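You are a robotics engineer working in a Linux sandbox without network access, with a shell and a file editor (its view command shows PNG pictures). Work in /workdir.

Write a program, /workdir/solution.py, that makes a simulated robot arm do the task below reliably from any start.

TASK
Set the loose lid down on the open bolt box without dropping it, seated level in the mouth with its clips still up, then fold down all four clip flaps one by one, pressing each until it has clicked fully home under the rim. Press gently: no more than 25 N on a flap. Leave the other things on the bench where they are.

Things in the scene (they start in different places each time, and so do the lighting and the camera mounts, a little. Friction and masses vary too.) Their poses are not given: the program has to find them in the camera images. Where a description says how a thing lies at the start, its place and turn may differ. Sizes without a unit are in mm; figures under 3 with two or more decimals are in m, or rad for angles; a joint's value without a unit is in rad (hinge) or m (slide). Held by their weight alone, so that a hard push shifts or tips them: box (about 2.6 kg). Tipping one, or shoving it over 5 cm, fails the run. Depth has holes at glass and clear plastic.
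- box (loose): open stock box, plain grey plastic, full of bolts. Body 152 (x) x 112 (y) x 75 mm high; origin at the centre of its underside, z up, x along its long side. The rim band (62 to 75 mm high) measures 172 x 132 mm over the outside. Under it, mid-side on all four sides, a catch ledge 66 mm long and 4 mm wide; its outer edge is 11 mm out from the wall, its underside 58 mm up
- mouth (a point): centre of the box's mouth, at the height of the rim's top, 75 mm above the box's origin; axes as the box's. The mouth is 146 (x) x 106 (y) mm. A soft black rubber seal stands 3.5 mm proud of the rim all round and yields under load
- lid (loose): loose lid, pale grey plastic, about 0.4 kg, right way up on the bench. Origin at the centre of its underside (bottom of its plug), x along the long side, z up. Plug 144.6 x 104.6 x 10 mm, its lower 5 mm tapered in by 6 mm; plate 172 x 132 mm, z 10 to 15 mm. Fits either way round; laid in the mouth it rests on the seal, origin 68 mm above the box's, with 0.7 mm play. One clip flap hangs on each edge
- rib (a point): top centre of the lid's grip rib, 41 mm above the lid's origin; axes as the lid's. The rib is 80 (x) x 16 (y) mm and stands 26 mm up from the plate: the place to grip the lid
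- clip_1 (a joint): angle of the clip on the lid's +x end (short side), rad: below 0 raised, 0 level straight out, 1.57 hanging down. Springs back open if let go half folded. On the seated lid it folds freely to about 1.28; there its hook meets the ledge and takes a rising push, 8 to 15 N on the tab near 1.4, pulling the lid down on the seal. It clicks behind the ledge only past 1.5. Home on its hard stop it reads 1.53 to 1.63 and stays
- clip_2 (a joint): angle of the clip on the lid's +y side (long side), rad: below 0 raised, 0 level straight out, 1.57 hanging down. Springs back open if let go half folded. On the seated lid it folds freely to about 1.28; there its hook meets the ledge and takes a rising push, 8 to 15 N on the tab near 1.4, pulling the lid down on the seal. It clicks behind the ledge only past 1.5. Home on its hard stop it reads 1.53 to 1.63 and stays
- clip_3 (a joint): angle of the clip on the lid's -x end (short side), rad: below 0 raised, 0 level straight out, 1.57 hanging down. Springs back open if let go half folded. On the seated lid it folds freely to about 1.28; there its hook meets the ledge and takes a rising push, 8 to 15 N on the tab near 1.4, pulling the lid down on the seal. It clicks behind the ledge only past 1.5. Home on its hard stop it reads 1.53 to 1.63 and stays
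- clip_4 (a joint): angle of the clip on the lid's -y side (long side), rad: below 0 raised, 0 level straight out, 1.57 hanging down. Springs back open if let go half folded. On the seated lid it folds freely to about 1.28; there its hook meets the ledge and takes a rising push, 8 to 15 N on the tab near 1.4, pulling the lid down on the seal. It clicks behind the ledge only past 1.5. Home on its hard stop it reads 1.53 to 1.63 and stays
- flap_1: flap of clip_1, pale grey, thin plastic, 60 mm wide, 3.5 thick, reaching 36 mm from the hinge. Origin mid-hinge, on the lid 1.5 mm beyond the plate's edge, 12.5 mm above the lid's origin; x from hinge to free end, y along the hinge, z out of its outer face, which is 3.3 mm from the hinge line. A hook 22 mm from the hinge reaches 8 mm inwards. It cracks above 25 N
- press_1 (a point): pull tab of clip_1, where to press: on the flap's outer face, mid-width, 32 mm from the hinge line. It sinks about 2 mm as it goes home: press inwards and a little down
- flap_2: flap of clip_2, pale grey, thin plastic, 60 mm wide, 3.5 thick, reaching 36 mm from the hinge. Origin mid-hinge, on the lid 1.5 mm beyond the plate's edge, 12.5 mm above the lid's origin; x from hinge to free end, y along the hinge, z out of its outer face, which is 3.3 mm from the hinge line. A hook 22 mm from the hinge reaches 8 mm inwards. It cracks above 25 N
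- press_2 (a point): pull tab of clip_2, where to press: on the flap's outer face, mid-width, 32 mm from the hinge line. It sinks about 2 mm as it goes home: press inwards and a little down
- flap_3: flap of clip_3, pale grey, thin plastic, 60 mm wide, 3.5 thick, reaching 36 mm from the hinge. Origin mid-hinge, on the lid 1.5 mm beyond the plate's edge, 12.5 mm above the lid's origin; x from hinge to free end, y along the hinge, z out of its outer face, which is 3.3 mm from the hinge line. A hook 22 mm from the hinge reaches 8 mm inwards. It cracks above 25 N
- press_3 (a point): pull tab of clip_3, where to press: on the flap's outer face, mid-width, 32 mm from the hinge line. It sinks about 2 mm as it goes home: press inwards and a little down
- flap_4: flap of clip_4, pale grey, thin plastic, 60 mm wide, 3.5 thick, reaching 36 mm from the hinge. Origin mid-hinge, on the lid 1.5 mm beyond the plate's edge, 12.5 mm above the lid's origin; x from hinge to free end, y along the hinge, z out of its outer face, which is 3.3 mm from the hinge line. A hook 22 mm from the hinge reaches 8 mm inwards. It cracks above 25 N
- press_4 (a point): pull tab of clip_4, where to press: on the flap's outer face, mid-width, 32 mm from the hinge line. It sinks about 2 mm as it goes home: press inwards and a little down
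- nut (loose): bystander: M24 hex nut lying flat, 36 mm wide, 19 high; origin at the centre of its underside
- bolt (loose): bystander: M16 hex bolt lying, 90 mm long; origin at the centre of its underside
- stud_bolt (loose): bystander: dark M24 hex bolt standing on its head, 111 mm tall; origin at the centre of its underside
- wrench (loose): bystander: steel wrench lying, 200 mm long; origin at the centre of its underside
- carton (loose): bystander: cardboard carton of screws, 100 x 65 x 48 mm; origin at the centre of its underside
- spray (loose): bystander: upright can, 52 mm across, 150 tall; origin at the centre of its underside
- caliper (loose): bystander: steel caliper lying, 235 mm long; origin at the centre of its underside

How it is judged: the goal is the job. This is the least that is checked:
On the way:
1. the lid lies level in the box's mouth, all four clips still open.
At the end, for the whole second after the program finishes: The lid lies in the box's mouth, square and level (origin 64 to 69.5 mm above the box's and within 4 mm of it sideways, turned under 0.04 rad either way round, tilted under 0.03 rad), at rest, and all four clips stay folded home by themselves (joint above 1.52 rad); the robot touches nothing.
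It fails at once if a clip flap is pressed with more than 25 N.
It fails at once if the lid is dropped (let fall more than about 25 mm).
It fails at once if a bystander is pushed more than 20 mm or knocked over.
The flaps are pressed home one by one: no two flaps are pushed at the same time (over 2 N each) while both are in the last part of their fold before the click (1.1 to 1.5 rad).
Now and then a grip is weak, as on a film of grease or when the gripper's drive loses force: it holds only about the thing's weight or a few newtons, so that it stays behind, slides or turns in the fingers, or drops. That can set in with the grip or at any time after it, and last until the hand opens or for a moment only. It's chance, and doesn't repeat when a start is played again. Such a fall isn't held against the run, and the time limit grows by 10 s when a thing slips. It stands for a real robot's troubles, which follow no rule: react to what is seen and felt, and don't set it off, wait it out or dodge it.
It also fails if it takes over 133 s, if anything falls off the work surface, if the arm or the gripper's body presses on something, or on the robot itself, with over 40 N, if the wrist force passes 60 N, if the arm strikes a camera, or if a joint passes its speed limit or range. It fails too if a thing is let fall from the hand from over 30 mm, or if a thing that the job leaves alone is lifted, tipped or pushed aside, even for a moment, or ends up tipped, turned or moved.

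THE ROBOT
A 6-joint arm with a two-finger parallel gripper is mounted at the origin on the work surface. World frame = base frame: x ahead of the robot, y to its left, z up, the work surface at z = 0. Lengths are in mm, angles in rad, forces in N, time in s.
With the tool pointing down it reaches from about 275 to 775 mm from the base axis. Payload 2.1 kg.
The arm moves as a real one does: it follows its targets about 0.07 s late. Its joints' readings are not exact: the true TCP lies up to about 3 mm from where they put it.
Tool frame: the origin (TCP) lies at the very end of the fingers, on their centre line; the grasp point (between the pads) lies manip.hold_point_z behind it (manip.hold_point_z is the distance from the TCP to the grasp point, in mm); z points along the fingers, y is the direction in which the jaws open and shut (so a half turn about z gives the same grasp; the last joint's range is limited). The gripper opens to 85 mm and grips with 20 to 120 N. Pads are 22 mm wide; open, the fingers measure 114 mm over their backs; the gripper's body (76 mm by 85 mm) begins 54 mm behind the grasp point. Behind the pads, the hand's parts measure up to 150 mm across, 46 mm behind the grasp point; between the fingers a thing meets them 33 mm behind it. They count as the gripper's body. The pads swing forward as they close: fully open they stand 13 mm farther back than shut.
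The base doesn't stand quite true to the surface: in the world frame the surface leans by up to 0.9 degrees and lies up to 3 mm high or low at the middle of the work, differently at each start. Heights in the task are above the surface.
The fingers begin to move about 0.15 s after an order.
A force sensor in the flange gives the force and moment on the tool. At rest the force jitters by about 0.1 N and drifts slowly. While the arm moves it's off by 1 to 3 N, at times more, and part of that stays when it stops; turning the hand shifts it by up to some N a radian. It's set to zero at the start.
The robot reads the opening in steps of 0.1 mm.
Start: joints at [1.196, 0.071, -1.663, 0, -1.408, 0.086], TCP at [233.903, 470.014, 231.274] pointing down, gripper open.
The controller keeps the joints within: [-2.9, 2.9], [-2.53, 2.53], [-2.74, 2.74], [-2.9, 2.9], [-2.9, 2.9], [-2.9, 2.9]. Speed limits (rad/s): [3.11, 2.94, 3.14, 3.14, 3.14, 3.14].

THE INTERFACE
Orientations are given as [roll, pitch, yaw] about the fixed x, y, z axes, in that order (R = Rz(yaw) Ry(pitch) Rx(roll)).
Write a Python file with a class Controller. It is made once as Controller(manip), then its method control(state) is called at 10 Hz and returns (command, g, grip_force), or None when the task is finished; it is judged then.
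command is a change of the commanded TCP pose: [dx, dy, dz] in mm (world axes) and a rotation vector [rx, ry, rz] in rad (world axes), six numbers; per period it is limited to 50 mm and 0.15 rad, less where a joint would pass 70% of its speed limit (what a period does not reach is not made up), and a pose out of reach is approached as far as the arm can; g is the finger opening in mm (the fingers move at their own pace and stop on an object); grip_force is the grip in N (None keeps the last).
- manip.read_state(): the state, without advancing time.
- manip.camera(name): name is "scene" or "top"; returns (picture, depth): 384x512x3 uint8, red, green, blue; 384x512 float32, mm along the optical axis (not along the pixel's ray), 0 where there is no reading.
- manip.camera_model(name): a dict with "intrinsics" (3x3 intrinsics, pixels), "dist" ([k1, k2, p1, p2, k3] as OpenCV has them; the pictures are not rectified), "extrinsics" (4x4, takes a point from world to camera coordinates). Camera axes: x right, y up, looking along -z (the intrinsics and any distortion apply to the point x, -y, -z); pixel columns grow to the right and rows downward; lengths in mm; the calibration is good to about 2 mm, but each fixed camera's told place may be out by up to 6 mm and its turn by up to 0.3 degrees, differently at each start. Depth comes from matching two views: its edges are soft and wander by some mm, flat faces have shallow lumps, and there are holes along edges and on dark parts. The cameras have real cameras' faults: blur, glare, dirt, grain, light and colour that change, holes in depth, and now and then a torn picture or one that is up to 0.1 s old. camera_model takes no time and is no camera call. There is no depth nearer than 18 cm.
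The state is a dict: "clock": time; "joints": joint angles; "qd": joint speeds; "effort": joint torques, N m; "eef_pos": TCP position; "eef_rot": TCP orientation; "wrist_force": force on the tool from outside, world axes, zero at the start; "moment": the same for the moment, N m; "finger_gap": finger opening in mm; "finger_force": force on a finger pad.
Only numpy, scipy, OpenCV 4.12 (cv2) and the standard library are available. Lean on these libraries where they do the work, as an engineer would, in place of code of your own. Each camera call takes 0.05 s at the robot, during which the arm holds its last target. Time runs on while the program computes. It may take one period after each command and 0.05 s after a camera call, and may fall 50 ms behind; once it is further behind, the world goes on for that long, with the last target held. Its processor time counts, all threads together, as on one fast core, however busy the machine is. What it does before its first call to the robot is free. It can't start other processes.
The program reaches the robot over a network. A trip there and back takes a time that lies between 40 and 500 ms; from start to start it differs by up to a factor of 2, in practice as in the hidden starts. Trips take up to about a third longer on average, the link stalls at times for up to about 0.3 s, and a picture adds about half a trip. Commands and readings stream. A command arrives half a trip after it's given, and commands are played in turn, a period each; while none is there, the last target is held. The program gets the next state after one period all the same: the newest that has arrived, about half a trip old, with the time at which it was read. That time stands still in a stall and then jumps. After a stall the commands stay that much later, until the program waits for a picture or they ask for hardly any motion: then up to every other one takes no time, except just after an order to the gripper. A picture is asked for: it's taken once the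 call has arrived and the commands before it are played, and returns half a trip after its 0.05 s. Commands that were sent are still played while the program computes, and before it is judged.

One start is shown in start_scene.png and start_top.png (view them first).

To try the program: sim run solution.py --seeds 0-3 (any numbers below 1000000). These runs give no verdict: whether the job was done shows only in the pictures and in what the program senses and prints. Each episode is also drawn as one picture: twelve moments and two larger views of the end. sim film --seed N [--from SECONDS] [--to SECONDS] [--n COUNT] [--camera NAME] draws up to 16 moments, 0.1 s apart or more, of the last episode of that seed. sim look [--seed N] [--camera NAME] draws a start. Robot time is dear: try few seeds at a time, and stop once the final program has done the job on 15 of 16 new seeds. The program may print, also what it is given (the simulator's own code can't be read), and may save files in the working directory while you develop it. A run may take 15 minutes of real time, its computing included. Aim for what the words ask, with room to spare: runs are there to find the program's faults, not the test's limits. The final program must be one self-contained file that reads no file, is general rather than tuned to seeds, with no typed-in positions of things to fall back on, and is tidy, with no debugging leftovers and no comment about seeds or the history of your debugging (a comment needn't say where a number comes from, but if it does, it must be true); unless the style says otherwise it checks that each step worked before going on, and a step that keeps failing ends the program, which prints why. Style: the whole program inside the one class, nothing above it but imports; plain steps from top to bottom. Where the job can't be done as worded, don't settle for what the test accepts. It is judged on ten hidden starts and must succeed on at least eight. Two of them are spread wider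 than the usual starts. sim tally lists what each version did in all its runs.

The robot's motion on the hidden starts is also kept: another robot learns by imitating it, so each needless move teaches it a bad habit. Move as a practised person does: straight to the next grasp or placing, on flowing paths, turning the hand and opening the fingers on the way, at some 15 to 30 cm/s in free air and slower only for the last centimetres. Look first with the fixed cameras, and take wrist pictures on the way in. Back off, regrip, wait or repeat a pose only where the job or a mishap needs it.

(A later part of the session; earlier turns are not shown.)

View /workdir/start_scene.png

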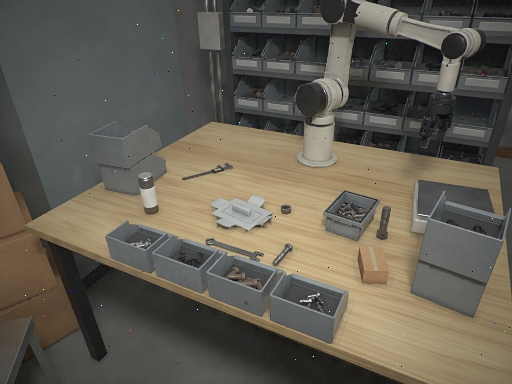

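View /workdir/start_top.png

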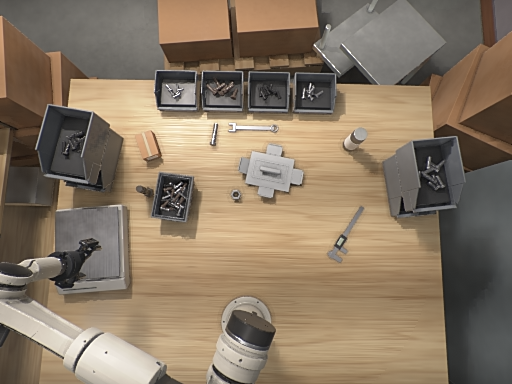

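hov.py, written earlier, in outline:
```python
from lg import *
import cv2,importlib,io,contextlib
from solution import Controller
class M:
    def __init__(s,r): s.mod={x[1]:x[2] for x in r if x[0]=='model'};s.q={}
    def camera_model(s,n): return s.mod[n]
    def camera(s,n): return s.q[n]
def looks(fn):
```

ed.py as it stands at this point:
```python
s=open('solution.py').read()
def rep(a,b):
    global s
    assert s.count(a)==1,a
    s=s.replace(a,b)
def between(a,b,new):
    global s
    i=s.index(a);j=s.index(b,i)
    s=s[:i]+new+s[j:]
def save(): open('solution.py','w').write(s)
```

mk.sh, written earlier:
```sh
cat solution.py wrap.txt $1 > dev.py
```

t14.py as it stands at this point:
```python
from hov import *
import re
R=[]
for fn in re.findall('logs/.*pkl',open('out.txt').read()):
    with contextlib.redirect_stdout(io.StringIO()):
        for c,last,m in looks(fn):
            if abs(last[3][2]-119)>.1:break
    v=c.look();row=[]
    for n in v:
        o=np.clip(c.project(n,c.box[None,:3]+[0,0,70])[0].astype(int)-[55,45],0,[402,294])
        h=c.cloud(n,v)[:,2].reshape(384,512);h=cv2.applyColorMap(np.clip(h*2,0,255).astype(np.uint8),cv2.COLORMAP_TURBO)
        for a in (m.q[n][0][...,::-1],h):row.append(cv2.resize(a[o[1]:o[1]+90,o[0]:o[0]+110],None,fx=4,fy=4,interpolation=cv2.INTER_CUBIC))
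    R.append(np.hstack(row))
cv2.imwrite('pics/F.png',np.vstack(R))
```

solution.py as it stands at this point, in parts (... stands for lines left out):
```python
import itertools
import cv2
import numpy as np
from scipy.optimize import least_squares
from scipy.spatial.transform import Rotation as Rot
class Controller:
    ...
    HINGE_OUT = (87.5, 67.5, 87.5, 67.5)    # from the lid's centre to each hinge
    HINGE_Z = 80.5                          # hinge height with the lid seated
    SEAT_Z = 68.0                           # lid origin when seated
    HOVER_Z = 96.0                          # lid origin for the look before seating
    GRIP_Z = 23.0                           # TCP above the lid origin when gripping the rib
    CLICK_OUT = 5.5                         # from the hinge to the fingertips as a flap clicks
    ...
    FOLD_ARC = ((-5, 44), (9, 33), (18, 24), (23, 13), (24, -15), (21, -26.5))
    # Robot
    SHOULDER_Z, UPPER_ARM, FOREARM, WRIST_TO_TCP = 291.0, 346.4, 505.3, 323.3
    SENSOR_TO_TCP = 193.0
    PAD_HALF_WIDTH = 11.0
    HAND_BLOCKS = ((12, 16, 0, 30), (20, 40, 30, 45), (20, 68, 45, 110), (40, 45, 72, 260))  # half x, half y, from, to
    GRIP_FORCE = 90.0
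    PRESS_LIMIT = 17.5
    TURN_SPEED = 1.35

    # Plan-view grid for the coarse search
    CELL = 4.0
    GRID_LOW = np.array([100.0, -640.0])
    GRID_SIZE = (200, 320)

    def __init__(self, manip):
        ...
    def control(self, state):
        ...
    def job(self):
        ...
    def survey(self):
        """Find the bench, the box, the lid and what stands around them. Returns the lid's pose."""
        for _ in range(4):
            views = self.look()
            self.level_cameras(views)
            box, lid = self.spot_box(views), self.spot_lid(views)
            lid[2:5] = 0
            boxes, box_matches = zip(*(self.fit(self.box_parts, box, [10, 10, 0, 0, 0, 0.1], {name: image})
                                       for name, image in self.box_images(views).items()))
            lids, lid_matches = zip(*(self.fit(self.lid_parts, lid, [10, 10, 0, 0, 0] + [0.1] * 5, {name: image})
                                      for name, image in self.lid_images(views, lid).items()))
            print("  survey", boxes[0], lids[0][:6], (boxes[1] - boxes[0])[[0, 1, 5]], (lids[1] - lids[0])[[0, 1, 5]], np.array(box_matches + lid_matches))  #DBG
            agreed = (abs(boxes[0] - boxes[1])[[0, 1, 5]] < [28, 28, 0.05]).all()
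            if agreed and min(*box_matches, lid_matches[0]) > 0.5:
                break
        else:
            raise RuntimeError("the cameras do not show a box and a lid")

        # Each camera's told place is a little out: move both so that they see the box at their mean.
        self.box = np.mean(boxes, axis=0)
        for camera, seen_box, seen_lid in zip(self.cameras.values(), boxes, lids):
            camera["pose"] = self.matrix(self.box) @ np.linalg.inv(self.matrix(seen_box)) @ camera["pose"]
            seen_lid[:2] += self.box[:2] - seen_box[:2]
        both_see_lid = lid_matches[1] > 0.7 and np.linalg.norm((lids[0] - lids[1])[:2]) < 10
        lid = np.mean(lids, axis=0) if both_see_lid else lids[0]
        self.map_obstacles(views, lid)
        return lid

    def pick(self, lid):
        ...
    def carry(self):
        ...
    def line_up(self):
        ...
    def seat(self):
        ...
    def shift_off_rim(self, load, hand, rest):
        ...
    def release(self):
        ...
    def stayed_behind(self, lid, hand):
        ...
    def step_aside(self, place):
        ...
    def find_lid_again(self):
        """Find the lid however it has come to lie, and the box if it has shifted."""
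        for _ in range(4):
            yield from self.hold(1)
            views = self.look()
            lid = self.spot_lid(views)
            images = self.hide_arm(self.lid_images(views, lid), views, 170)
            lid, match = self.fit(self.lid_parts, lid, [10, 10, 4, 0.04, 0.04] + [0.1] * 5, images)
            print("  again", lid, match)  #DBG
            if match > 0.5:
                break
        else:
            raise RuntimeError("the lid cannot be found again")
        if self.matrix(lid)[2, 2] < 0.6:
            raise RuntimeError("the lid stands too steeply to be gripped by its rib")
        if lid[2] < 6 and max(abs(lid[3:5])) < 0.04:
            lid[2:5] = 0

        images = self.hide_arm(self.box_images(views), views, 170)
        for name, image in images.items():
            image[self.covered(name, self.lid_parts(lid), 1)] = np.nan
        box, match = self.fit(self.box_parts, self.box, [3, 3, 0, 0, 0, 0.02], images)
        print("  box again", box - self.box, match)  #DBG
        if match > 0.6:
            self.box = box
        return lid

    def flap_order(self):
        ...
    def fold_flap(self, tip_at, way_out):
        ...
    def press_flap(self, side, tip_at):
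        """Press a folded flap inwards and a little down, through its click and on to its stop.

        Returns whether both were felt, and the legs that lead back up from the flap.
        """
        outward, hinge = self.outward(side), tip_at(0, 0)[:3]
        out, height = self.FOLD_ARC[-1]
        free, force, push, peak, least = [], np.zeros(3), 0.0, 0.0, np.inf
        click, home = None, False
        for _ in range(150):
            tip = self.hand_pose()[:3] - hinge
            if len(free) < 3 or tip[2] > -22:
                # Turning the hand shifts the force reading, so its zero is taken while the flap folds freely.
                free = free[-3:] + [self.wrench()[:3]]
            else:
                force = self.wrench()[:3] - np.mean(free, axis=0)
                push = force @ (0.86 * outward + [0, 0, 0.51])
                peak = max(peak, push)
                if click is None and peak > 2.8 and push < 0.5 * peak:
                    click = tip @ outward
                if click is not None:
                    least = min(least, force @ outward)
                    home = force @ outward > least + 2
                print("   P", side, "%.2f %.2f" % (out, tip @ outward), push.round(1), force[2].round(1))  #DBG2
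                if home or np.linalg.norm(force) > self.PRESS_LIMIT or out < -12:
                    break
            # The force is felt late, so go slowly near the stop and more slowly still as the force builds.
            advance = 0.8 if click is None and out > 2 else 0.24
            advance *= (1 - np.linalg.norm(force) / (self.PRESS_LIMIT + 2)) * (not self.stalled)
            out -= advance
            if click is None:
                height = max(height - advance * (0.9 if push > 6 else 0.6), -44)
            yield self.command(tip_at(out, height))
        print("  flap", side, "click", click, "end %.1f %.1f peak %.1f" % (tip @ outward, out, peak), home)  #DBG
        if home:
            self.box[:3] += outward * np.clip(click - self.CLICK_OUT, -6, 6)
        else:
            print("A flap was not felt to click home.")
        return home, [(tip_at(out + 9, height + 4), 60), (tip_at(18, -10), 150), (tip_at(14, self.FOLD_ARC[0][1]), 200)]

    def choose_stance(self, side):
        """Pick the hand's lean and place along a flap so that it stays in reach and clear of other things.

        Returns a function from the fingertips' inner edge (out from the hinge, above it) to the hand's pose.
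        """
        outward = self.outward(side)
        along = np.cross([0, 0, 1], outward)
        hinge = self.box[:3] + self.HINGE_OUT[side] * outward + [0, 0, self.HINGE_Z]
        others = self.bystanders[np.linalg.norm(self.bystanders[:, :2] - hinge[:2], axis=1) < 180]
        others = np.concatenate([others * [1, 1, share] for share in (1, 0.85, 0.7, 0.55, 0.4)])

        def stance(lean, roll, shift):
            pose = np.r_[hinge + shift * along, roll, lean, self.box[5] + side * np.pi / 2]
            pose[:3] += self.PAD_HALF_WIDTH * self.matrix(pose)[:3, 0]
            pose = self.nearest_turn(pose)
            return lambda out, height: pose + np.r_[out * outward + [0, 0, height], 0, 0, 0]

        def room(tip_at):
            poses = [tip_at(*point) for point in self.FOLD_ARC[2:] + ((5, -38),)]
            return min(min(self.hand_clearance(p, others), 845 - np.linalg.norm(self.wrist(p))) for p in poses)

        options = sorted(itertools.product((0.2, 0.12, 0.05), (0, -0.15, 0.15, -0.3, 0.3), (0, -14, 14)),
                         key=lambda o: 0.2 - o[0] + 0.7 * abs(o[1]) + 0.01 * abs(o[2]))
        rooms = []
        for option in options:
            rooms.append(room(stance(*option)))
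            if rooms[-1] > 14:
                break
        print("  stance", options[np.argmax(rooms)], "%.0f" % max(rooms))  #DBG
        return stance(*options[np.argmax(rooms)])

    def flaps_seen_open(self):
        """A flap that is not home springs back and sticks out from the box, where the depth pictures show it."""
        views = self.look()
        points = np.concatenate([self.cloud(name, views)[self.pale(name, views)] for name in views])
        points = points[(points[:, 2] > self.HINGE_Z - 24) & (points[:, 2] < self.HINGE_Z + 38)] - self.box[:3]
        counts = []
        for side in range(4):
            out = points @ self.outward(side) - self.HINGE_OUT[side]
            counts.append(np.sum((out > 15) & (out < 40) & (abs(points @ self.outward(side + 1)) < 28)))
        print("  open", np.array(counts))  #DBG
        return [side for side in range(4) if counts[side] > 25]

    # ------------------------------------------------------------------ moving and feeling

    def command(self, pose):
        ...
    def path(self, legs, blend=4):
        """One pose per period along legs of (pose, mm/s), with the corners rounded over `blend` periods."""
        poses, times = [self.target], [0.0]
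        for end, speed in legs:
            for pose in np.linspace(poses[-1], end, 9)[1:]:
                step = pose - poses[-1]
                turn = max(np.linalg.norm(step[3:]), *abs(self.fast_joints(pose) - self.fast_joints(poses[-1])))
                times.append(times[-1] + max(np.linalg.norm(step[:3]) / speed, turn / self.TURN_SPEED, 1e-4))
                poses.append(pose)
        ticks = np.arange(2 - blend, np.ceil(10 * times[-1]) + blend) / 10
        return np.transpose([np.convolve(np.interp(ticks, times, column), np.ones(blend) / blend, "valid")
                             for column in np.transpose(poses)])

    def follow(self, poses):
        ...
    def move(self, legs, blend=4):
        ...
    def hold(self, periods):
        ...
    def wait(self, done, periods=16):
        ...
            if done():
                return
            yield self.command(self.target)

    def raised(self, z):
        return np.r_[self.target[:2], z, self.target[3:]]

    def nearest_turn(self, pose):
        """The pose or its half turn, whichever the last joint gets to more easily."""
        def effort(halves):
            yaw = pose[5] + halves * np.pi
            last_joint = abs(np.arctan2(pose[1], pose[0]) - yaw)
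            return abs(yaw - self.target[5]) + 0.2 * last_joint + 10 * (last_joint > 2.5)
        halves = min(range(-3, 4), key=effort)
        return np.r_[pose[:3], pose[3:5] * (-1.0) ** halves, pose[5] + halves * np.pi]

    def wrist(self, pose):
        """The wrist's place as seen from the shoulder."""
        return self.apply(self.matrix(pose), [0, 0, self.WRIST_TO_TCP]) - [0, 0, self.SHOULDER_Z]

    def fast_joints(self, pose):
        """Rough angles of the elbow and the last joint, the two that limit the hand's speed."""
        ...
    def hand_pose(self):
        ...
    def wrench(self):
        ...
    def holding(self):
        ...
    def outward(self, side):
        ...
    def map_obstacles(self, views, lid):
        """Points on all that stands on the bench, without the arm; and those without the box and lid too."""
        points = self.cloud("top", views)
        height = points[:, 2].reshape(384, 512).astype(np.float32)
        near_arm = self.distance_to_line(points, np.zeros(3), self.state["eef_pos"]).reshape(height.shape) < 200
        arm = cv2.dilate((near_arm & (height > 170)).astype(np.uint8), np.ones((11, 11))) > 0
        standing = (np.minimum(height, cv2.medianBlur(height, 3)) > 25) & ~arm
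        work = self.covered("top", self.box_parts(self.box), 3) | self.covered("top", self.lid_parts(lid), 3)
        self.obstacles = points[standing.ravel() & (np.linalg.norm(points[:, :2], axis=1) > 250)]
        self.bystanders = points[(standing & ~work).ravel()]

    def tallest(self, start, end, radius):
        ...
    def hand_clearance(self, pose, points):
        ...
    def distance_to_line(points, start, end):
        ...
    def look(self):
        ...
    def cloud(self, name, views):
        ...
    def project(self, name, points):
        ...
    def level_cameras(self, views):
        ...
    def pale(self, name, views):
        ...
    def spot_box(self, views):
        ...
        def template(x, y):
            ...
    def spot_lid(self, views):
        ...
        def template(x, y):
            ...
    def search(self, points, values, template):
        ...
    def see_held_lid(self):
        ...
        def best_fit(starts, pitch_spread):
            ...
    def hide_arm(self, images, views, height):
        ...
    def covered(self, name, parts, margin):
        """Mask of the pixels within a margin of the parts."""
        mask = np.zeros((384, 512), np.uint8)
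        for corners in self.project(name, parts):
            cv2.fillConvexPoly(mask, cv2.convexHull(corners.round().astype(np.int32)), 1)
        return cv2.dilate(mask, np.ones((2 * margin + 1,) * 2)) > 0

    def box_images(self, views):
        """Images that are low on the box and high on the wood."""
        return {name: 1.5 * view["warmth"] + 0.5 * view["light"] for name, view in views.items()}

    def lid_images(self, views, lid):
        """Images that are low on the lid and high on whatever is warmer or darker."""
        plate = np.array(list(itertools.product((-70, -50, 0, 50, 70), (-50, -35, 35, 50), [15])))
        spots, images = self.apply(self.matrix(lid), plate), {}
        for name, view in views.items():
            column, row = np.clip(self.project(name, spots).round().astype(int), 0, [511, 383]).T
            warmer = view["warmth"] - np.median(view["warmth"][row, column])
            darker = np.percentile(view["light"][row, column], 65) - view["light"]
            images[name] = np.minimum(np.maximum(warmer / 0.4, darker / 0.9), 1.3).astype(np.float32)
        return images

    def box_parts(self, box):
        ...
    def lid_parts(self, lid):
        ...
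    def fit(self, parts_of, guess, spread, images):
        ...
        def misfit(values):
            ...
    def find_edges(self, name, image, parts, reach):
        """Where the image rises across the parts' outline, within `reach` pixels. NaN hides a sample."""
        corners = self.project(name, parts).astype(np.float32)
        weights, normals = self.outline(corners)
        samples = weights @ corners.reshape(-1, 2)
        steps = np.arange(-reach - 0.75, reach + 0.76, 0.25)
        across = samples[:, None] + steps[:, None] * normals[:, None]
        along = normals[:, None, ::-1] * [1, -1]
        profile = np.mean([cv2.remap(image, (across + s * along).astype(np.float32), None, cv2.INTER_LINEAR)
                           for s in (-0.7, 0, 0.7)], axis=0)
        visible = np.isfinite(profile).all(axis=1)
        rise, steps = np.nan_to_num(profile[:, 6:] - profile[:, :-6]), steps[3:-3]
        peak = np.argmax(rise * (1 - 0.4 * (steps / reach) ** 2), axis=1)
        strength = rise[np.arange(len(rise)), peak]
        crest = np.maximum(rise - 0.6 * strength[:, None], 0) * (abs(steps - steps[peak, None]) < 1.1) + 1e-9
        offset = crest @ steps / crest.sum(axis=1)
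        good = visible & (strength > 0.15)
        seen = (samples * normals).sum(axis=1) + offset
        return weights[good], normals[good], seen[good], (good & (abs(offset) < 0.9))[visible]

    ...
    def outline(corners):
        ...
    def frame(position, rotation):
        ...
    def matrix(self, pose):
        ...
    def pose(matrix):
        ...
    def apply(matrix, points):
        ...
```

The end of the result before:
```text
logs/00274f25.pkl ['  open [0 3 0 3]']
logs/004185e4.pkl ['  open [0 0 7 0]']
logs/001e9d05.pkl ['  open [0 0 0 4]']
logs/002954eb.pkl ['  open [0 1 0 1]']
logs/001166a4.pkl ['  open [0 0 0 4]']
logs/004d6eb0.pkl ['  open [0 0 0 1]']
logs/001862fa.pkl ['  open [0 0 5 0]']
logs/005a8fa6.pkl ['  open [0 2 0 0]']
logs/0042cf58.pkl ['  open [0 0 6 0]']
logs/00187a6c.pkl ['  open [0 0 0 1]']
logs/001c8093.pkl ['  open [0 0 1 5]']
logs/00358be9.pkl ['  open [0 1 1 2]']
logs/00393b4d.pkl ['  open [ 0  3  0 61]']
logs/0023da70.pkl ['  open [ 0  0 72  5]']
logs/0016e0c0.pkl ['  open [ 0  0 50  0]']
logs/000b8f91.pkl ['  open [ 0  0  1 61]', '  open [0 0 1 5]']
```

```bash
cd /workdir; cat > inj6.txt <<'E'
    def job(s):
        lid = s.survey(); s.target = s.hand_pose()
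        for k in range(4): s.choose_stance(k)
        print('  tall', int(s.tallest(s.target, lid, 85)), int(s.tallest(lid, s.box, 142)), 'dist', int(np.linalg.norm((lid[:6]-s.box)[:2])))
        return
        yield
E
mkdir -p old; cp logs/* old/; sh mk.sh inj6.txt; sim run dev.py --seeds 100-135 > out6.txt; python3 - <<'E'
import re
t=open('out6.txt').read()
for b in t.split('seed ')[1:]:
    if 'ran' not in b[:20]:continue
    L=[l.strip() for l in b.split('\n')]
    print(L[0][:3],[l[-12:-4] for l in L if l.startswith('log')],*[re.sub(r' +',' ',l[7:].replace('0.  ','')) for l in L if l.startswith('survey')],[l[7:] for l in L if l.startswith('stance') and not l.startswith('stance (0.2, 0, 0)')],[l for l in L if l[:4] in('tall','Stop','Trac')])
E
```

```text
100 ['003d09c0'] [484.156 174.367 -0.365] [ 598.318 -147.519 0.978] [-1.37 12.316 0.001] [-2.714 7.84 -0.009] [1. 0.981 1. 0.931] [] ['tall 82 79 dist 343']
101 ['0019cb40'] [ 642.374 -152.749 0.071] [524.972 162.677 -0.184] [ 9.746 -0.203 0.005] [4.518 1.844 ] [1. 0.832 1. 0.964] ['(0.12, 0, 0) 17'] ['tall 105 79 dist 338']
102 ['002a7b33'] [479.823 187.103 -0.158] [ 526.781 -129.947 1.117] [-9.19 -7.215 -0.006] [-10.404 -9.954 0.002] [0.824 0.806 1. 1. ] [] ['tall 83 80 dist 321']
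103 ['001ed6f1'] [ 655.243 -258.905 0.29 ] [529.408 272.468 0.42 ] [ 2.78 -5.683 -0.005] [-2.334 -6.516 ] [0.98 0.919 1. 0.831] ['(0.05, 0, 0) 16'] ['tall 114 156 dist 546']
104 ['003c2f0b'] [622.233 235.808 -0.298] [ 533.03 -242.824 -0.235] [ 9.903 6.486 - ] [ 5.829 5.582 -0.005] [0.97 0.94 1. 1. ] ['(0.12, 0, 0) 32', '(0.05, 0, -14) 1'] ['tall 104 81 dist 487']
105 ['00138392'] [634.49 79.856 0.002] [ 592.611 -158.93 0.355] [-2.658 -2.845 0.005] [-1.969 -4.847 0.004] [0.907 1. 0.985 0.99 ] [] ['tall 84 82 dist 243']
106 ['000dff21'] [515.438 -98.182 -0.02 ] [546.071 129.057 0.752] [-0.2 -0.422 -0.002] [-3.124 2.691 0.003] [0.804 1. 1. 0.808] [] ['tall 106 81 dist 230']
107 ['004523a4'] [552.146 132.308 0.186] [ 588.718 -187.55 -1.198] [4.747 2.071 0.003] [4.832 0.376 0.009] [0.94 1. 1. 1. ] [] ['tall 83 79 dist 322']
108 ['00344ef9'] [522.992 119.874 -0.119] [ 578.251 -157.71 0.775] [-5.84 5.693 -0.004] [-7.147 2.363 -0.003] [1. 1. 1. 1.] [] ['tall 114 79 dist 284']
109 ['005b7d49'] [ 466.081 -279.229 -0.136] [484.909 232.856 -1.151] [-3.862 8.942 0.007] [ 1.264 8.845 -0.02 ] [1. 0.414 1. 0.873] [ 464.937 -278.832 -0.137] [484.022 233.3 -1.151] [-0.503 8.348 0.029] [ 0.735 10.42 -0.003] [0.99 0.184 1. 0.908] [ 465.562 -278.244 -0.135] [484.645 233.798 -1.151] [-0.94 9.132 0.004] [-0.723 9.55 -0.002] [1. 0.455 1. 0.886] [ 465.468 -278.811 -0.136] [484.443 233.167 -1.151] [4.771 6.538 0.077] [ 1.877 8.144 -0.021] [0.99 0.092 1. 0.856] [] ['Stopped: the cameras do not show a box and a lid']
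110 ['00113974'] [ 570.977 -178.613 -0.001] [573.48 179.052 -0.576] [4.757 6.645 0.006] [ 4.63 6.574 -0.012] [0.901 0.8 1. 0.939] [] ['tall 115 80 dist 357']
111 ['002f1817'] [612.481 116.512 0.122] [ 503.277 -252.422 -1.266] [-10.923 3.997 0.005] [-11.792 -1.992 ] [1. 0.849 1. 1. ] [] ['tall 88 82 dist 387']
112 ['002dd015'] [517.74 161.198 -0.383] [ 572.84 -192.558 0.274] [ 6.612 -3.677 - ] [ 6.398 -4.149 0.001] [1. 1. 0.992 0.99 ] [] ['tall 109 79 dist 358']
113 ['0005596b'] [511.878 169.749 0.086] [ 601.558 -167.504 -1.524] [-11.621 0.94 0.017] [-9.596 -0.23 0.011] [0.931 0.856 1. 1. ] [] ['tall 112 81 dist 349']
114 ['003250d2'] [ 540.6 -196.653 0.16 ] [542.494 117.281 1.286] [7.647 7.036 0.004] [4.904 6.077 0.003] [0.931 1. 1. 1. ] [] ['tall 111 81 dist 313']
115 ['0016a158'] [ 526.006 -132.187 0.253] [547.034 276.638 -0.092] [ 8.654 -6.076 -0.002] [ 3.731 -6.669 -0.002] [0.961 0.945 1. 0.933] [] ['tall 109 78 dist 408']
116 ['001218ec'] [471.46 276.591 0.346] [488.578 -98.346 0.609] [-2.953 -6.691 0.023] [-5.118 -2.624 0.001] [0.371 0.93 1. 1. ] [471.457 275.869 0.349] [488.313 -98.512 0.609] [-3.564 -6.164 0.02 ] [-4.728 -2.451 0.002] [0.371 0.92 1. 1. ] [471.282 275.901 0.35 ] [488.475 -98.799 0.609] [-2.933 -5.722 0.022] [-4.867 -1.881 0.001] [0.381 0.92 1. 1. ] [470.796 276.781 0.351] [487.697 -98.146 0.61 ] [-2.156 -7.067 0.018] [-4.143 -3.297 0.002] [0.381 0.91 1. 1. ] [] ['Stopped: the cameras do not show a box and a lid']
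117 ['0010a041'] [481.327 258.723 -0.116] [553.615 -52.333 0.428] [-2.894 -5.611 0.001] [-2.678 -7.701 0.003] [0.98 0.873 1. 0.91 ] [] ['tall 110 82 dist 320']
118 ['000edbd8'] [ 630.011 -281.014 -0.228] [538.724 194.077 -0.487] [-0.39 -3.134 0.005] [-2.058 -1.499 0.008] [1. 0.874 0.993 0.815] ['(0.05, -0.15, 0) 17'] ['tall 82 82 dist 484']
119 ['0002d833'] [474.611 83.15 -0.285] [ 560.187 -266.971 -1.268] [ 4.432 -7.023 0.004] [ 1.84 -9.605 0.009] [0.952 0.832 1. 0.979] [] ['tall 110 84 dist 361']
120 ['003123ae'] [686.388 167.896 0.12 ] [598.24 -53.821 0.883] [-0.794 2.233 -0.008] [-4.598 -1.394 -0.002] [0.947 0.709 1. 0.936] ['(0.05, 0.3, 14) -0'] ['tall 85 83 dist 240']
121 ['0030f415'] [615.873 51.573 0.066] [ 500.728 -218.049 -1.421] [ 7.221 12.536 -0.009] [ 6.298 12.271 -0.026] [0.845 0.907 1. 0.892] [] ['tall 84 81 dist 293']
122 ['000d511b'] [587.029 239.188 -0.234] [ 623.406 -102.808 0.938] [9.258 8.527 0.002] [7.99 9.642 ] [0.906 1. 1. 0.981] [] ['tall 111 79 dist 343']
123 ['002ff45f'] [ 614.568 -117.485 -0.242] [536.18 165.261 -0.588] [-2.648 0.651 -0.007] [-3.415 -0.267 -0.006] [0.865 1. 0.985 0.984] [] ['tall 110 79 dist 293']
124 ['000d9e6d'] [ 450.098 -212.306 0.193] [577.861 146.991 -0.397] [-0.577 8.103 0.022] [-4.269 8.006 -0.001] [1. 0.81 0.992 1. ] [] ['tall 114 81 dist 380']
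125 ['000bfdee'] [457.403 272.695 -0.257] [ 602.356 -126.311 1.344] [-4.757 6.14 0.004] [-4.522 7.115 0.003] [0.693 0.972 1. 1. ] ['(0.05, -0.3, 14) 12'] ['tall 111 111 dist 424']
126 ['00205edf'] [581.247 83.612 0.383] [ 500.344 -151.947 0.855] [-0.093 4.542 -0.001] [-1.368 5.288 0.004] [0.969 0.951 0.976 1. ] [] ['tall 86 80 dist 248']
127 ['0039fe69'] [554.707 164.589 0.333] [ 476.246 -103.269 0.631] [ 6.92 -0.265 ] [10.459 0.723 0.021] [0.828 0.952 1. 0.856] [] ['tall 85 79 dist 278']
128 ['0032198a'] [ 474.476 -239.67 -0.073] [511.581 212.304 1.302] [-6.055 0.439 0.018] [-5.699 2.694 -0.001] [0.971 0.618 1. 0.777] [] ['tall 82 82 dist 454']
129 ['0005231f'] [ 666.291 -227.126 0.322] [593.571 175.712 -1.516] [ 3.853 -5.377 -0.011] [ 3.783 -4.33 -0.006] [1. 0.798 1. 0.8 ] ['(0.05, 0, 0) 15', '(0.05, -0.15, 14) 7'] ['tall 110 156 dist 409']
130 ['0041fc26'] [ 653.142 -189.71 -0.072] [563.171 58.015 1.291] [-1.477 -0.88 0.002] [-4.343 0.082 0.003] [0.947 1. 0.985 0.904] ['(0.05, 0, 0) 21', '(0.05, 0, 0) 18'] ['tall 116 78 dist 264']
131 ['001e41fc'] [565.782 164.944 -0.281] [ 496.451 -154.521 0.578] [2.27 3.289 0.009] [0.084 0.972 0.001] [1. 0.787 1. 0.892] [] ['tall 111 81 dist 328']
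132 ['00107e20'] [ 607.46 -150.048 0.306] [589.944 187.048 -0.995] [ 3.022 2.859 -0.003] [ 2.091 -0.14 -0.001] [1. 1. 0.885 1. ] [] ['tall 113 80 dist 336']
133 ['0004a777'] [580.146 104.462 0.057] [ 479.853 -213.054 0.541] [ 2.417 -1.37 0.003] [ 3.415 -3.018 0.005] [0.96 0.952 1. 1. ] [] ['tall 82 80 dist 333']
134 ['003888f6'] [480.697 -74.841 0.218] [565.933 149.494 0.88 ] [-0.209 2.59 -0.002] [-1.307 5.022 0.002] [0.885 0.944 0.877 1. ] [] ['tall 114 78 dist 240']
135 ['00318e4d'] [486.872 111.34 0.388] [ 438.848 -251.26 -1.2 ] [6.898 4.069 0.019] [4.777 0.582 0.005] [0.903 0.926 0.992 1. ] [] ['tall 110 79 dist 367']
```

```bash
cd /workdir; cat > t15.py <<'E'
from hov import *
def setup(fn,k=0):
    r=read(fn);m=M(r);c=Controller(m);c.state=[x for x in r if x[0]=='st'][0][2]
    C=[x for x in r if x[0]=='cam'];m.q={x[1]:x[2] for x in C[2*k:2*k+2]};return c,m
if __name__=='__main__':
  R=[]
  for h in sys.argv[1:]:
    c,m=setup('logs/%s.pkl'%h);v=c.look();c.level_cameras(v);b=c.spot_box(v);row=[]
    for n,I in c.box_images(v).items():
        q,_=c.fit(c.box_parts,b,[10,10,0,0,0,.1],{n:I})
        row+=[over(c,n,m.q[n][0],c.box_parts(q)),over(c,n,np.repeat(np.clip((I-1.7)*110,0,255).astype(np.uint8)[...,None],3,2),c.box_parts(q))]
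    R.append(np.hstack(row))
  cv2.imwrite('pics/F.png',np.vstack(R))
E
python3 t15.py 005b7d49 001218ec 003c2f0b 003123ae 0005231f
```

View /workdir/pics/F.png

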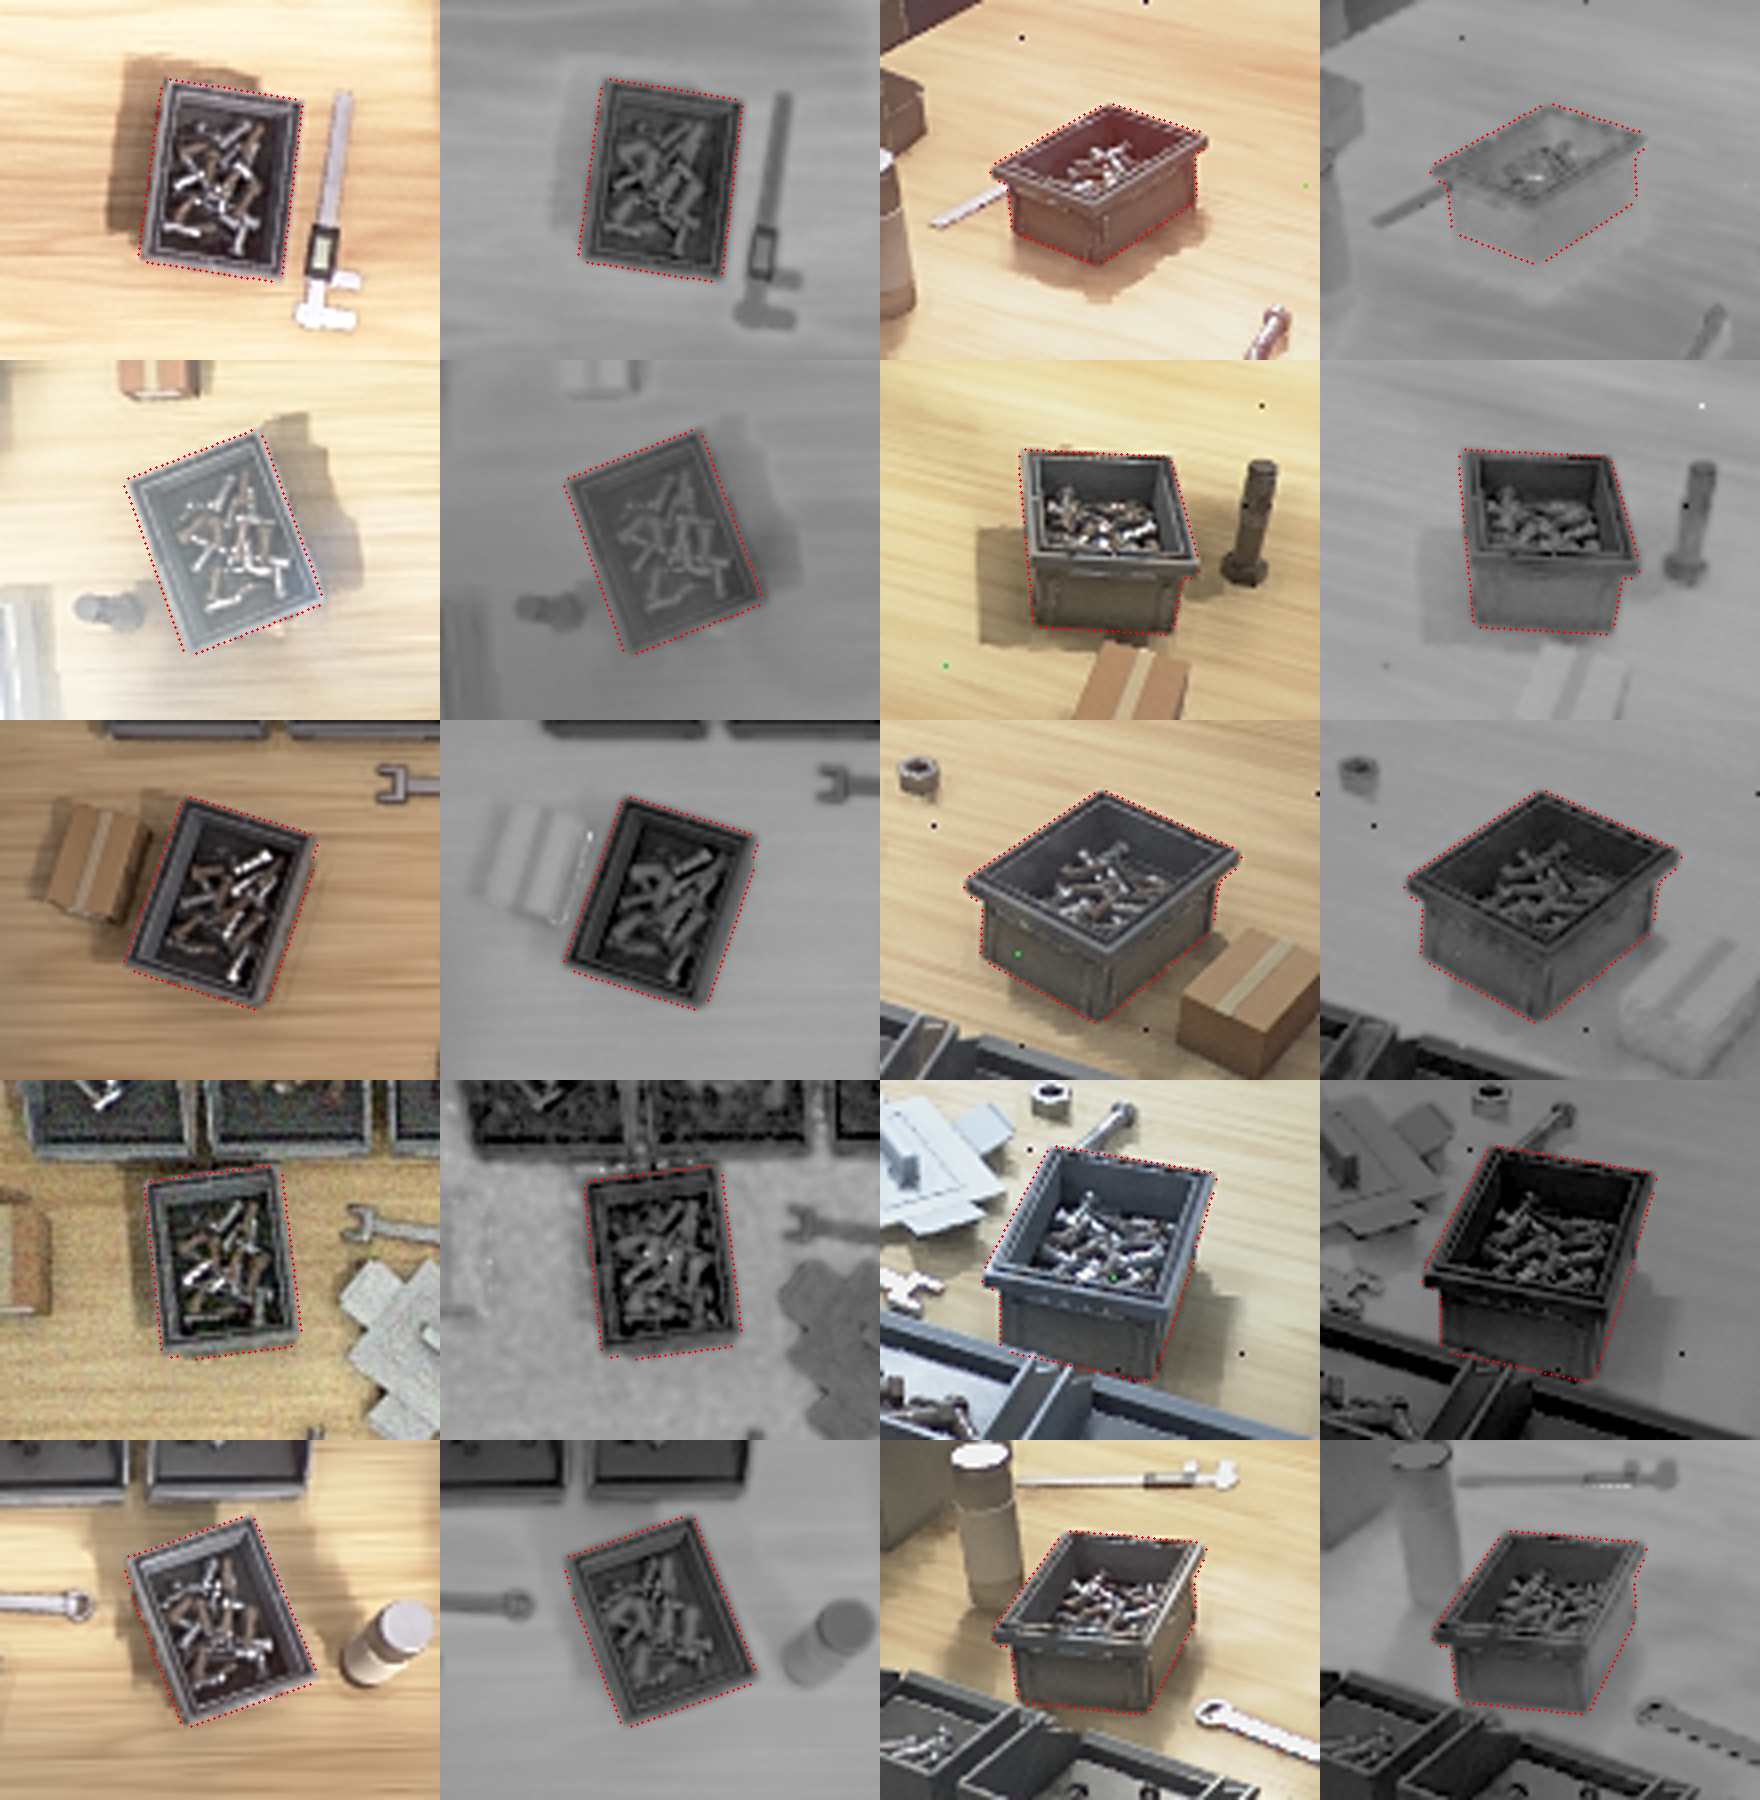

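```bash
cd /workdir; cat > t16.py <<'E'
from t15 import *
import itertools
cases=[]
for fn in sorted(glob.glob('logs/*'),key=os.path.getmtime)[1:]:
    c,m=setup(fn);v=c.look();c.level_cameras(v);b=c.spot_box(v);l=c.spot_lid(v);l[2:5]=0
    L=[c.fit(c.lid_parts,l,[10,10,0,0,0]+[.1]*5,{n:I}) for n,I in c.lid_images(v,l).items()]
    cases.append((fn,c,v,b,L[1][0]-L[0][0],L[0][1],L[1][1]))
print(len(cases),'lid match',np.sort([x[5] for x in cases])[:5],np.sort([x[6] for x in cases])[:5])
def feat(c,v,b,w,norm):
    out={}
    for n,x in v.items():
        I=w*x['warmth']+x['light']
        if norm:
            P=c.box_parts(b);ins=c.covered(n,P,0);ring=c.covered(n,P,8)&~c.covered(n,P,3)
            I=I/np.float32(np.median(I[ring])-np.median(I[ins]))
        out[n]=I if norm else I*.5
    return out
for w,norm in((3,0),(3,1),(2,1),(1.2,1),(.6,1),(0,1)):
    E=[]
    for fn,c,v,b,dl,_,_ in cases:
        B=[c.fit(c.box_parts,b,[10,10,0,0,0,.1],{n:I}) for n,I in feat(c,v,b,w,norm).items()]
        d=B[1][0]-B[0][0];E.append([*(d[:2]-dl[:2]),d[5]*100,B[0][1],B[1][1]])
    E=np.array(E);print(w,norm,'mean',E.mean(0),'sd',E.std(0)[:3],'max',abs(E).max(0)[:3],np.sort(E[:,3])[:3],np.sort(E[:,4])[:3])
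E
python3 t16.py
```

```text
55 lid match [0.736 0.877 0.885 0.944 0.976] [0.777 0.78  0.8   0.808 0.815]
3 0 mean [1.556 0.634 0.311 0.92  0.912] sd [2.148 2.093 0.76 ] max [5.838 5.989 2.318] [0.371 0.64  0.693] [0.414 0.618 0.689]
3 1 mean [1.612 0.718 0.237 0.93  0.951] sd [2.116 2.068 0.734] max [5.909 6.013 2.139] [0.429 0.64  0.733] [0.744 0.84  0.848]
2 1 mean [1.326 0.883 0.308 0.776 0.949] sd [2.559 2.168 0.698] max [7.047 6.775 1.853] [0.181 0.304 0.417] [0.709 0.824 0.848]
1.2 1 mean [0.73  0.998 0.356 0.518 0.938] sd [3.165 2.316 0.829] max [8.94  7.123 2.401] [0.059 0.078 0.086] [0.675 0.686 0.762]
0.6 1 mean [0.197 1.009 0.329 0.312 0.929] sd [2.998 2.369 0.925] max [8.971 7.163 2.618] [0.01 0.01 0.02] [0.658 0.667 0.705]
0 1 mean [-0.053  1.008  0.169  0.233  0.921] sd [2.995 2.627 0.945] max [9.148 7.786 2.067] [0.   0.   0.01] [0.622 0.676 0.686]
```

```bash
cd /workdir; python3 - <<'E'
from ed import *
rep("""        return weights[good], normals[good], seen[good], (good & (abs(offset) < 0.9))[visible]
""","""        blur = np.clip(offset[good], -1, 1).sum() / (good.sum() + 10)
        return weights[good], normals[good], seen[good], (good & (abs(offset - blur) < 0.9))[visible]
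""")
between("    def box_images(","    def lid_images",'''    def box_images(self, views, box):
        """Images that rise by about 1 from the box to the wood around it, whatever the glare."""
        parts, images = self.box_parts(box), {}
        for name, view in views.items():
            image = self.W * view["warmth"] + view["light"]
            around = self.covered(name, parts, 8) & ~self.covered(name, parts, 3)
            contrast = np.median(image[around]) - np.median(image[self.covered(name, parts, 0)])
            images[name] = image / max(contrast, 0.2)
        return images

''')
rep("self.box_images(views).items()","self.box_images(views, box).items()")
rep("self.box_images(views), views","self.box_images(views, self.box), views")
rep("    TURN_SPEED","    W = 3\n    TURN_SPEED")
save()
E
sed -i 's/for w,norm in.*/for w,norm in((6,1),(3,1),(2,1),(1.2,1),(0,1)):/' t16.py; python3 t16.py
cat > t17.py <<'E'
from hov import *
for W in (6,3,2,1.2,0):
  Controller.W=W;E=[]
  for fn in sorted(glob.glob('old/*')):
    r=read(fn);S=[x for x in r if x[0]=='st']
    if not S[50][3].any() or 'line' not in ''.join(x[1] for x in S):continue
    with contextlib.redirect_stdout(io.StringIO()):
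      for c,last,m in looks(fn):
        if abs(last[3][2]-119)<.1 and last[4]==0: h=c.see_held_lid()[0];t=last[3]
    c.state=[x for x in S if x[1].startswith('release')][-1][2];p=c.hand_pose()
    E.append(np.r_[h[:2]-c.box[:2]-(t[:2]-p[:2]),h[2]-96-(91-p[2]),100*((h[5]-c.box[5]-t[5]+p[5]+1.57)%np.pi-1.57)])
  E=np.array(E);print(W,len(E),E.mean(0),np.sqrt((E**2).mean(0)),abs(E).max(0))
E
python3 t17.py
```

```text
55 lid match [0.736 0.877 0.916 0.944 0.976] [0.777 0.787 0.815 0.816 0.825]
6 1 mean [0.851 0.77  0.195 0.992 0.965] sd [2.523 1.863 1.055] max [11.595  4.747  4.326] [0.782 0.928 0.96 ] [0.784 0.843 0.848]
3 1 mean [1.612 0.718 0.237 0.978 0.97 ] sd [2.116 2.068 0.734] max [5.909 6.013 2.139] [0.772 0.824 0.899] [0.778 0.869 0.876]
2 1 mean [1.326 0.883 0.308 0.945 0.963] sd [2.559 2.168 0.698] max [7.047 6.775 1.853] [0.752 0.762 0.8  ] [0.795 0.857 0.866]
1.2 1 mean [0.73  0.998 0.356 0.931 0.951] sd [3.165 2.316 0.829] max [8.94  7.123 2.401] [0.625 0.73  0.73 ] [0.743 0.803 0.843]
0 1 mean [-0.053  1.008  0.169  0.932  0.93 ] sd [2.995 2.627 0.945] max [9.148 7.786 2.067] [0.573 0.72  0.743] [0.705 0.714 0.748]
6 16 [ 0.861  0.46   0.199 -0.034] [1.55  1.279 1.098 0.622] [3.853 2.618 2.879 1.549]
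3 16 [1.038 0.097 0.118 0.07 ] [1.727 1.456 0.9   0.615] [4.242 3.679 1.814 1.792]
2 16 [0.882 0.606 0.474 0.028] [1.59  1.206 1.731 0.723] [2.764 2.478 4.96  1.817]
1.2 16 [ 0.606  0.657  0.229 -0.091] [1.595 1.24  1.552 0.848] [2.734 2.502 4.964 1.696]
0 16 [-0.491  0.413 -0.271 -0.488] [1.58  1.422 0.955 0.962] [3.3   2.637 2.126 1.915]
```

```bash
cd /workdir; python3 - <<'E'
from ed import *
rep("    W = 3\n","");rep("self.W * view","3 * view")
between("    def choose_stance(","    def flaps_seen_open",'''    def choose_stance(self, side):
        """Pick how the hand works on a flap so that it stays within reach and clear of other things.

        Returns a function from the fingertips' inner edge (out from the hinge, above it) to the hand's pose.
        """
        outward, along = self.outward(side), self.outward(side + 1)
        hinge = self.box[:3] + self.HINGE_OUT[side] * outward + [0, 0, self.HINGE_Z]
        others = self.around_box + self.box[:3]
        others = others[np.linalg.norm(others[:, :2] - hinge[:2], axis=1) < 180]
        others = np.concatenate([others * [1, 1, share] for share in (1, 0.85, 0.7, 0.55, 0.4)])

        def stance(lean, roll, shift, tucked):
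            def tip_at(out, height):
                # Tucked in, the tips keep nearer the hinge and the hand leans over the box until they are low.
                size = 0.78 if tucked and height < 0 else 1.0
                pitch = lean - tucked * np.interp(height, [-26, 0], [0, 0.17])
                tip = hinge + shift * along + size * (out * outward + [0, 0, height])
                pose = np.r_[tip, roll, pitch, self.box[5] + side * np.pi / 2]
                pose[:3] += self.PAD_HALF_WIDTH * self.matrix(pose)[:3, 0]
                return self.turned(pose, halves)
            return tip_at

        def room(tip_at):
            poses = [tip_at(*point) for point in self.FOLD_ARC[2:] + ((12, -32), (2, -37))]
            return min(min(self.hand_clearance(p, others), 850 - np.linalg.norm(self.wrist(p))) for p in poses)

        halves = self.half_turns(np.r_[hinge, 0, 0, self.box[5] + side * np.pi / 2])
        options = sorted(itertools.product((0.2, 0.12, 0.05, 0), (0, -0.15, 0.15, -0.3, 0.3), (0, -14, 14), (0, 1)),
                         key=lambda o: 0.2 - o[0] + 0.7 * abs(o[1]) + 0.01 * abs(o[2]) + 0.12 * o[3])
        best, most_room = None, -np.inf
        for rank, option in enumerate(options):
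            space = room(stance(*option))
            if space > most_room + 1:
                best, most_room = option, space
            if most_room > 15:
                break
        print("  stance", best, "%.0f" % most_room)  #DBG
        return stance(*best)

''')
rep("for rank, option in enumerate(options):","for option in options:")
between("    def nearest_turn(","    def wrist(",'''    def half_turns(self, pose):
        """The number of half turns that makes a pose easiest for the last joint to get to."""
        def effort(halves):
            yaw = pose[5] + halves * np.pi
            last_joint = abs(np.arctan2(pose[1], pose[0]) - yaw)
            return abs(yaw - self.target[5]) + 0.2 * last_joint + 10 * (last_joint > 2.5)
        return min(range(-3, 4), key=effort)

    @staticmethod
    def turned(pose, halves):
        return np.r_[pose[:3], pose[3:5] * (-1.0) ** halves, pose[5] + halves * np.pi]

    def nearest_turn(self, pose):
        return self.turned(pose, self.half_turns(pose))

''')
rep("self.bystanders = points[(standing & ~work).ravel()]","self.around_box = points[(standing & ~work).ravel()] - self.box[:3]")
rep('"""Points on all that stands on the bench, without the arm; and those without the box and lid too."""','"""Points on all that stands on the bench; and, measured from the box, on all but the box and lid."""')
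rep("""        outward, hinge = self.outward(side), tip_at(0, 0)[:3]
        out, height = self.FOLD_ARC[-1]
""","""        outward, hinge = self.outward(side), tip_at(0, -30)[:3]
        out, height = self.FOLD_ARC[-1]
        fold_end_z = tip_at(out, height)[2]
""")
rep("""            tip = self.hand_pose()[:3] - hinge
            if len(free) < 3 or tip[2] > -22:
""","""            hand = self.hand_pose()[:3]
            tip = hand - hinge  #DBG
            if len(free) < 3 or hand[2] > fold_end_z + 4:
""")
rep("click = tip @ outward","click = (hand - flush) @ outward")
rep("outward, hinge = self.outward(side), tip_at(0, -30)[:3]","outward, flush = self.outward(side), tip_at(0, -32)[:3]")
rep("tip = hand - hinge  #DBG","tip = hand - flush  #DBG")
save()
E
cat > t18.py <<'E'
from t15 import *
import time,itertools
for fn in sorted(glob.glob('logs/*'),key=os.path.getmtime)[1:]:
    c,m=setup(fn)
    with contextlib.redirect_stdout(io.StringIO()) as f:
        l=c.survey();c.target=c.hand_pose();t=time.time()
        for k in range(4):c.choose_stance(k)
    o=[x[9:] for x in f.getvalue().split('\n') if 'stance' in x and '(0.2, 0, 0, 0)' not in x]
    P=c.around_box+c.box[:3];P=abs(c.apply(np.linalg.inv(c.matrix(c.box)),P[P[:,2]>78]))
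    g=min(np.linalg.norm(np.maximum(P[:,:2]-h,0),axis=1).min() for h in([86,66],[128,30],[30,108]))
    if o or g<30:print(fn,c.box[:2],o,'lid gap %.0f'%g,'%.2f'%(time.time()-t))
E
python3 t18.py
```

```text
logs/0014dbb8.pkl [ 606.309 -238.611] ['(0.2, 0.3, -14, 1) 17'] lid gap 38 0.10
logs/00274f25.pkl [ 561.019 -247.489] [] lid gap 29 0.01
logs/004185e4.pkl [644.777 189.29 ] ['(0.12, 0, 0, 0) 18'] lid gap 172 0.01
logs/004d6eb0.pkl [663.822 226.15 ] ['(0.05, 0, 0, 0) 22', '(0.05, 0.15, -14, 1) 14'] lid gap 136 0.23
logs/00187a6c.pkl [ 565.89  -219.109] ['(0, 0, 0, 1) 15'] lid gap 41 0.05
logs/001c8093.pkl [648.883 199.662] ['(0.12, 0, 0, 0) 30'] lid gap 142 0.01
logs/0019cb40.pkl [ 647.243 -152.842] ['(0.12, 0, 0, 0) 22'] lid gap 72 0.01
logs/001ed6f1.pkl [ 656.633 -261.747] ['(0.05, 0, 0, 0) 21'] lid gap 0 0.17
logs/003c2f0b.pkl [627.206 239.096] ['(0.05, 0, -14, 1) 9'] lid gap 157 0.17
logs/000edbd8.pkl [ 629.955 -282.708] ['(0, 0, 0, 0) 30'] lid gap 114 0.03
logs/001218ec.pkl [469.979 272.649] ['(0, 0.3, -14, 1) 3'] lid gap 7 0.17
logs/003123ae.pkl [686.067 168.956] ['(0, 0, 0, 1) 18'] lid gap 225 0.11
logs/000bfdee.pkl [454.978 275.739] ['(0, -0.3, 14, 1) 14'] lid gap 18 0.15
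logs/0005231f.pkl [ 668.178 -229.754] ['(0.05, 0, 0, 0) 20', '(0, -0.15, 14, 1) 16'] lid gap 34 0.18
logs/0041fc26.pkl [ 652.403 -190.15 ] ['(0.05, 0, 0, 0) 26', '(0.05, 0, 0, 0) 18'] lid gap 49 0.04
```

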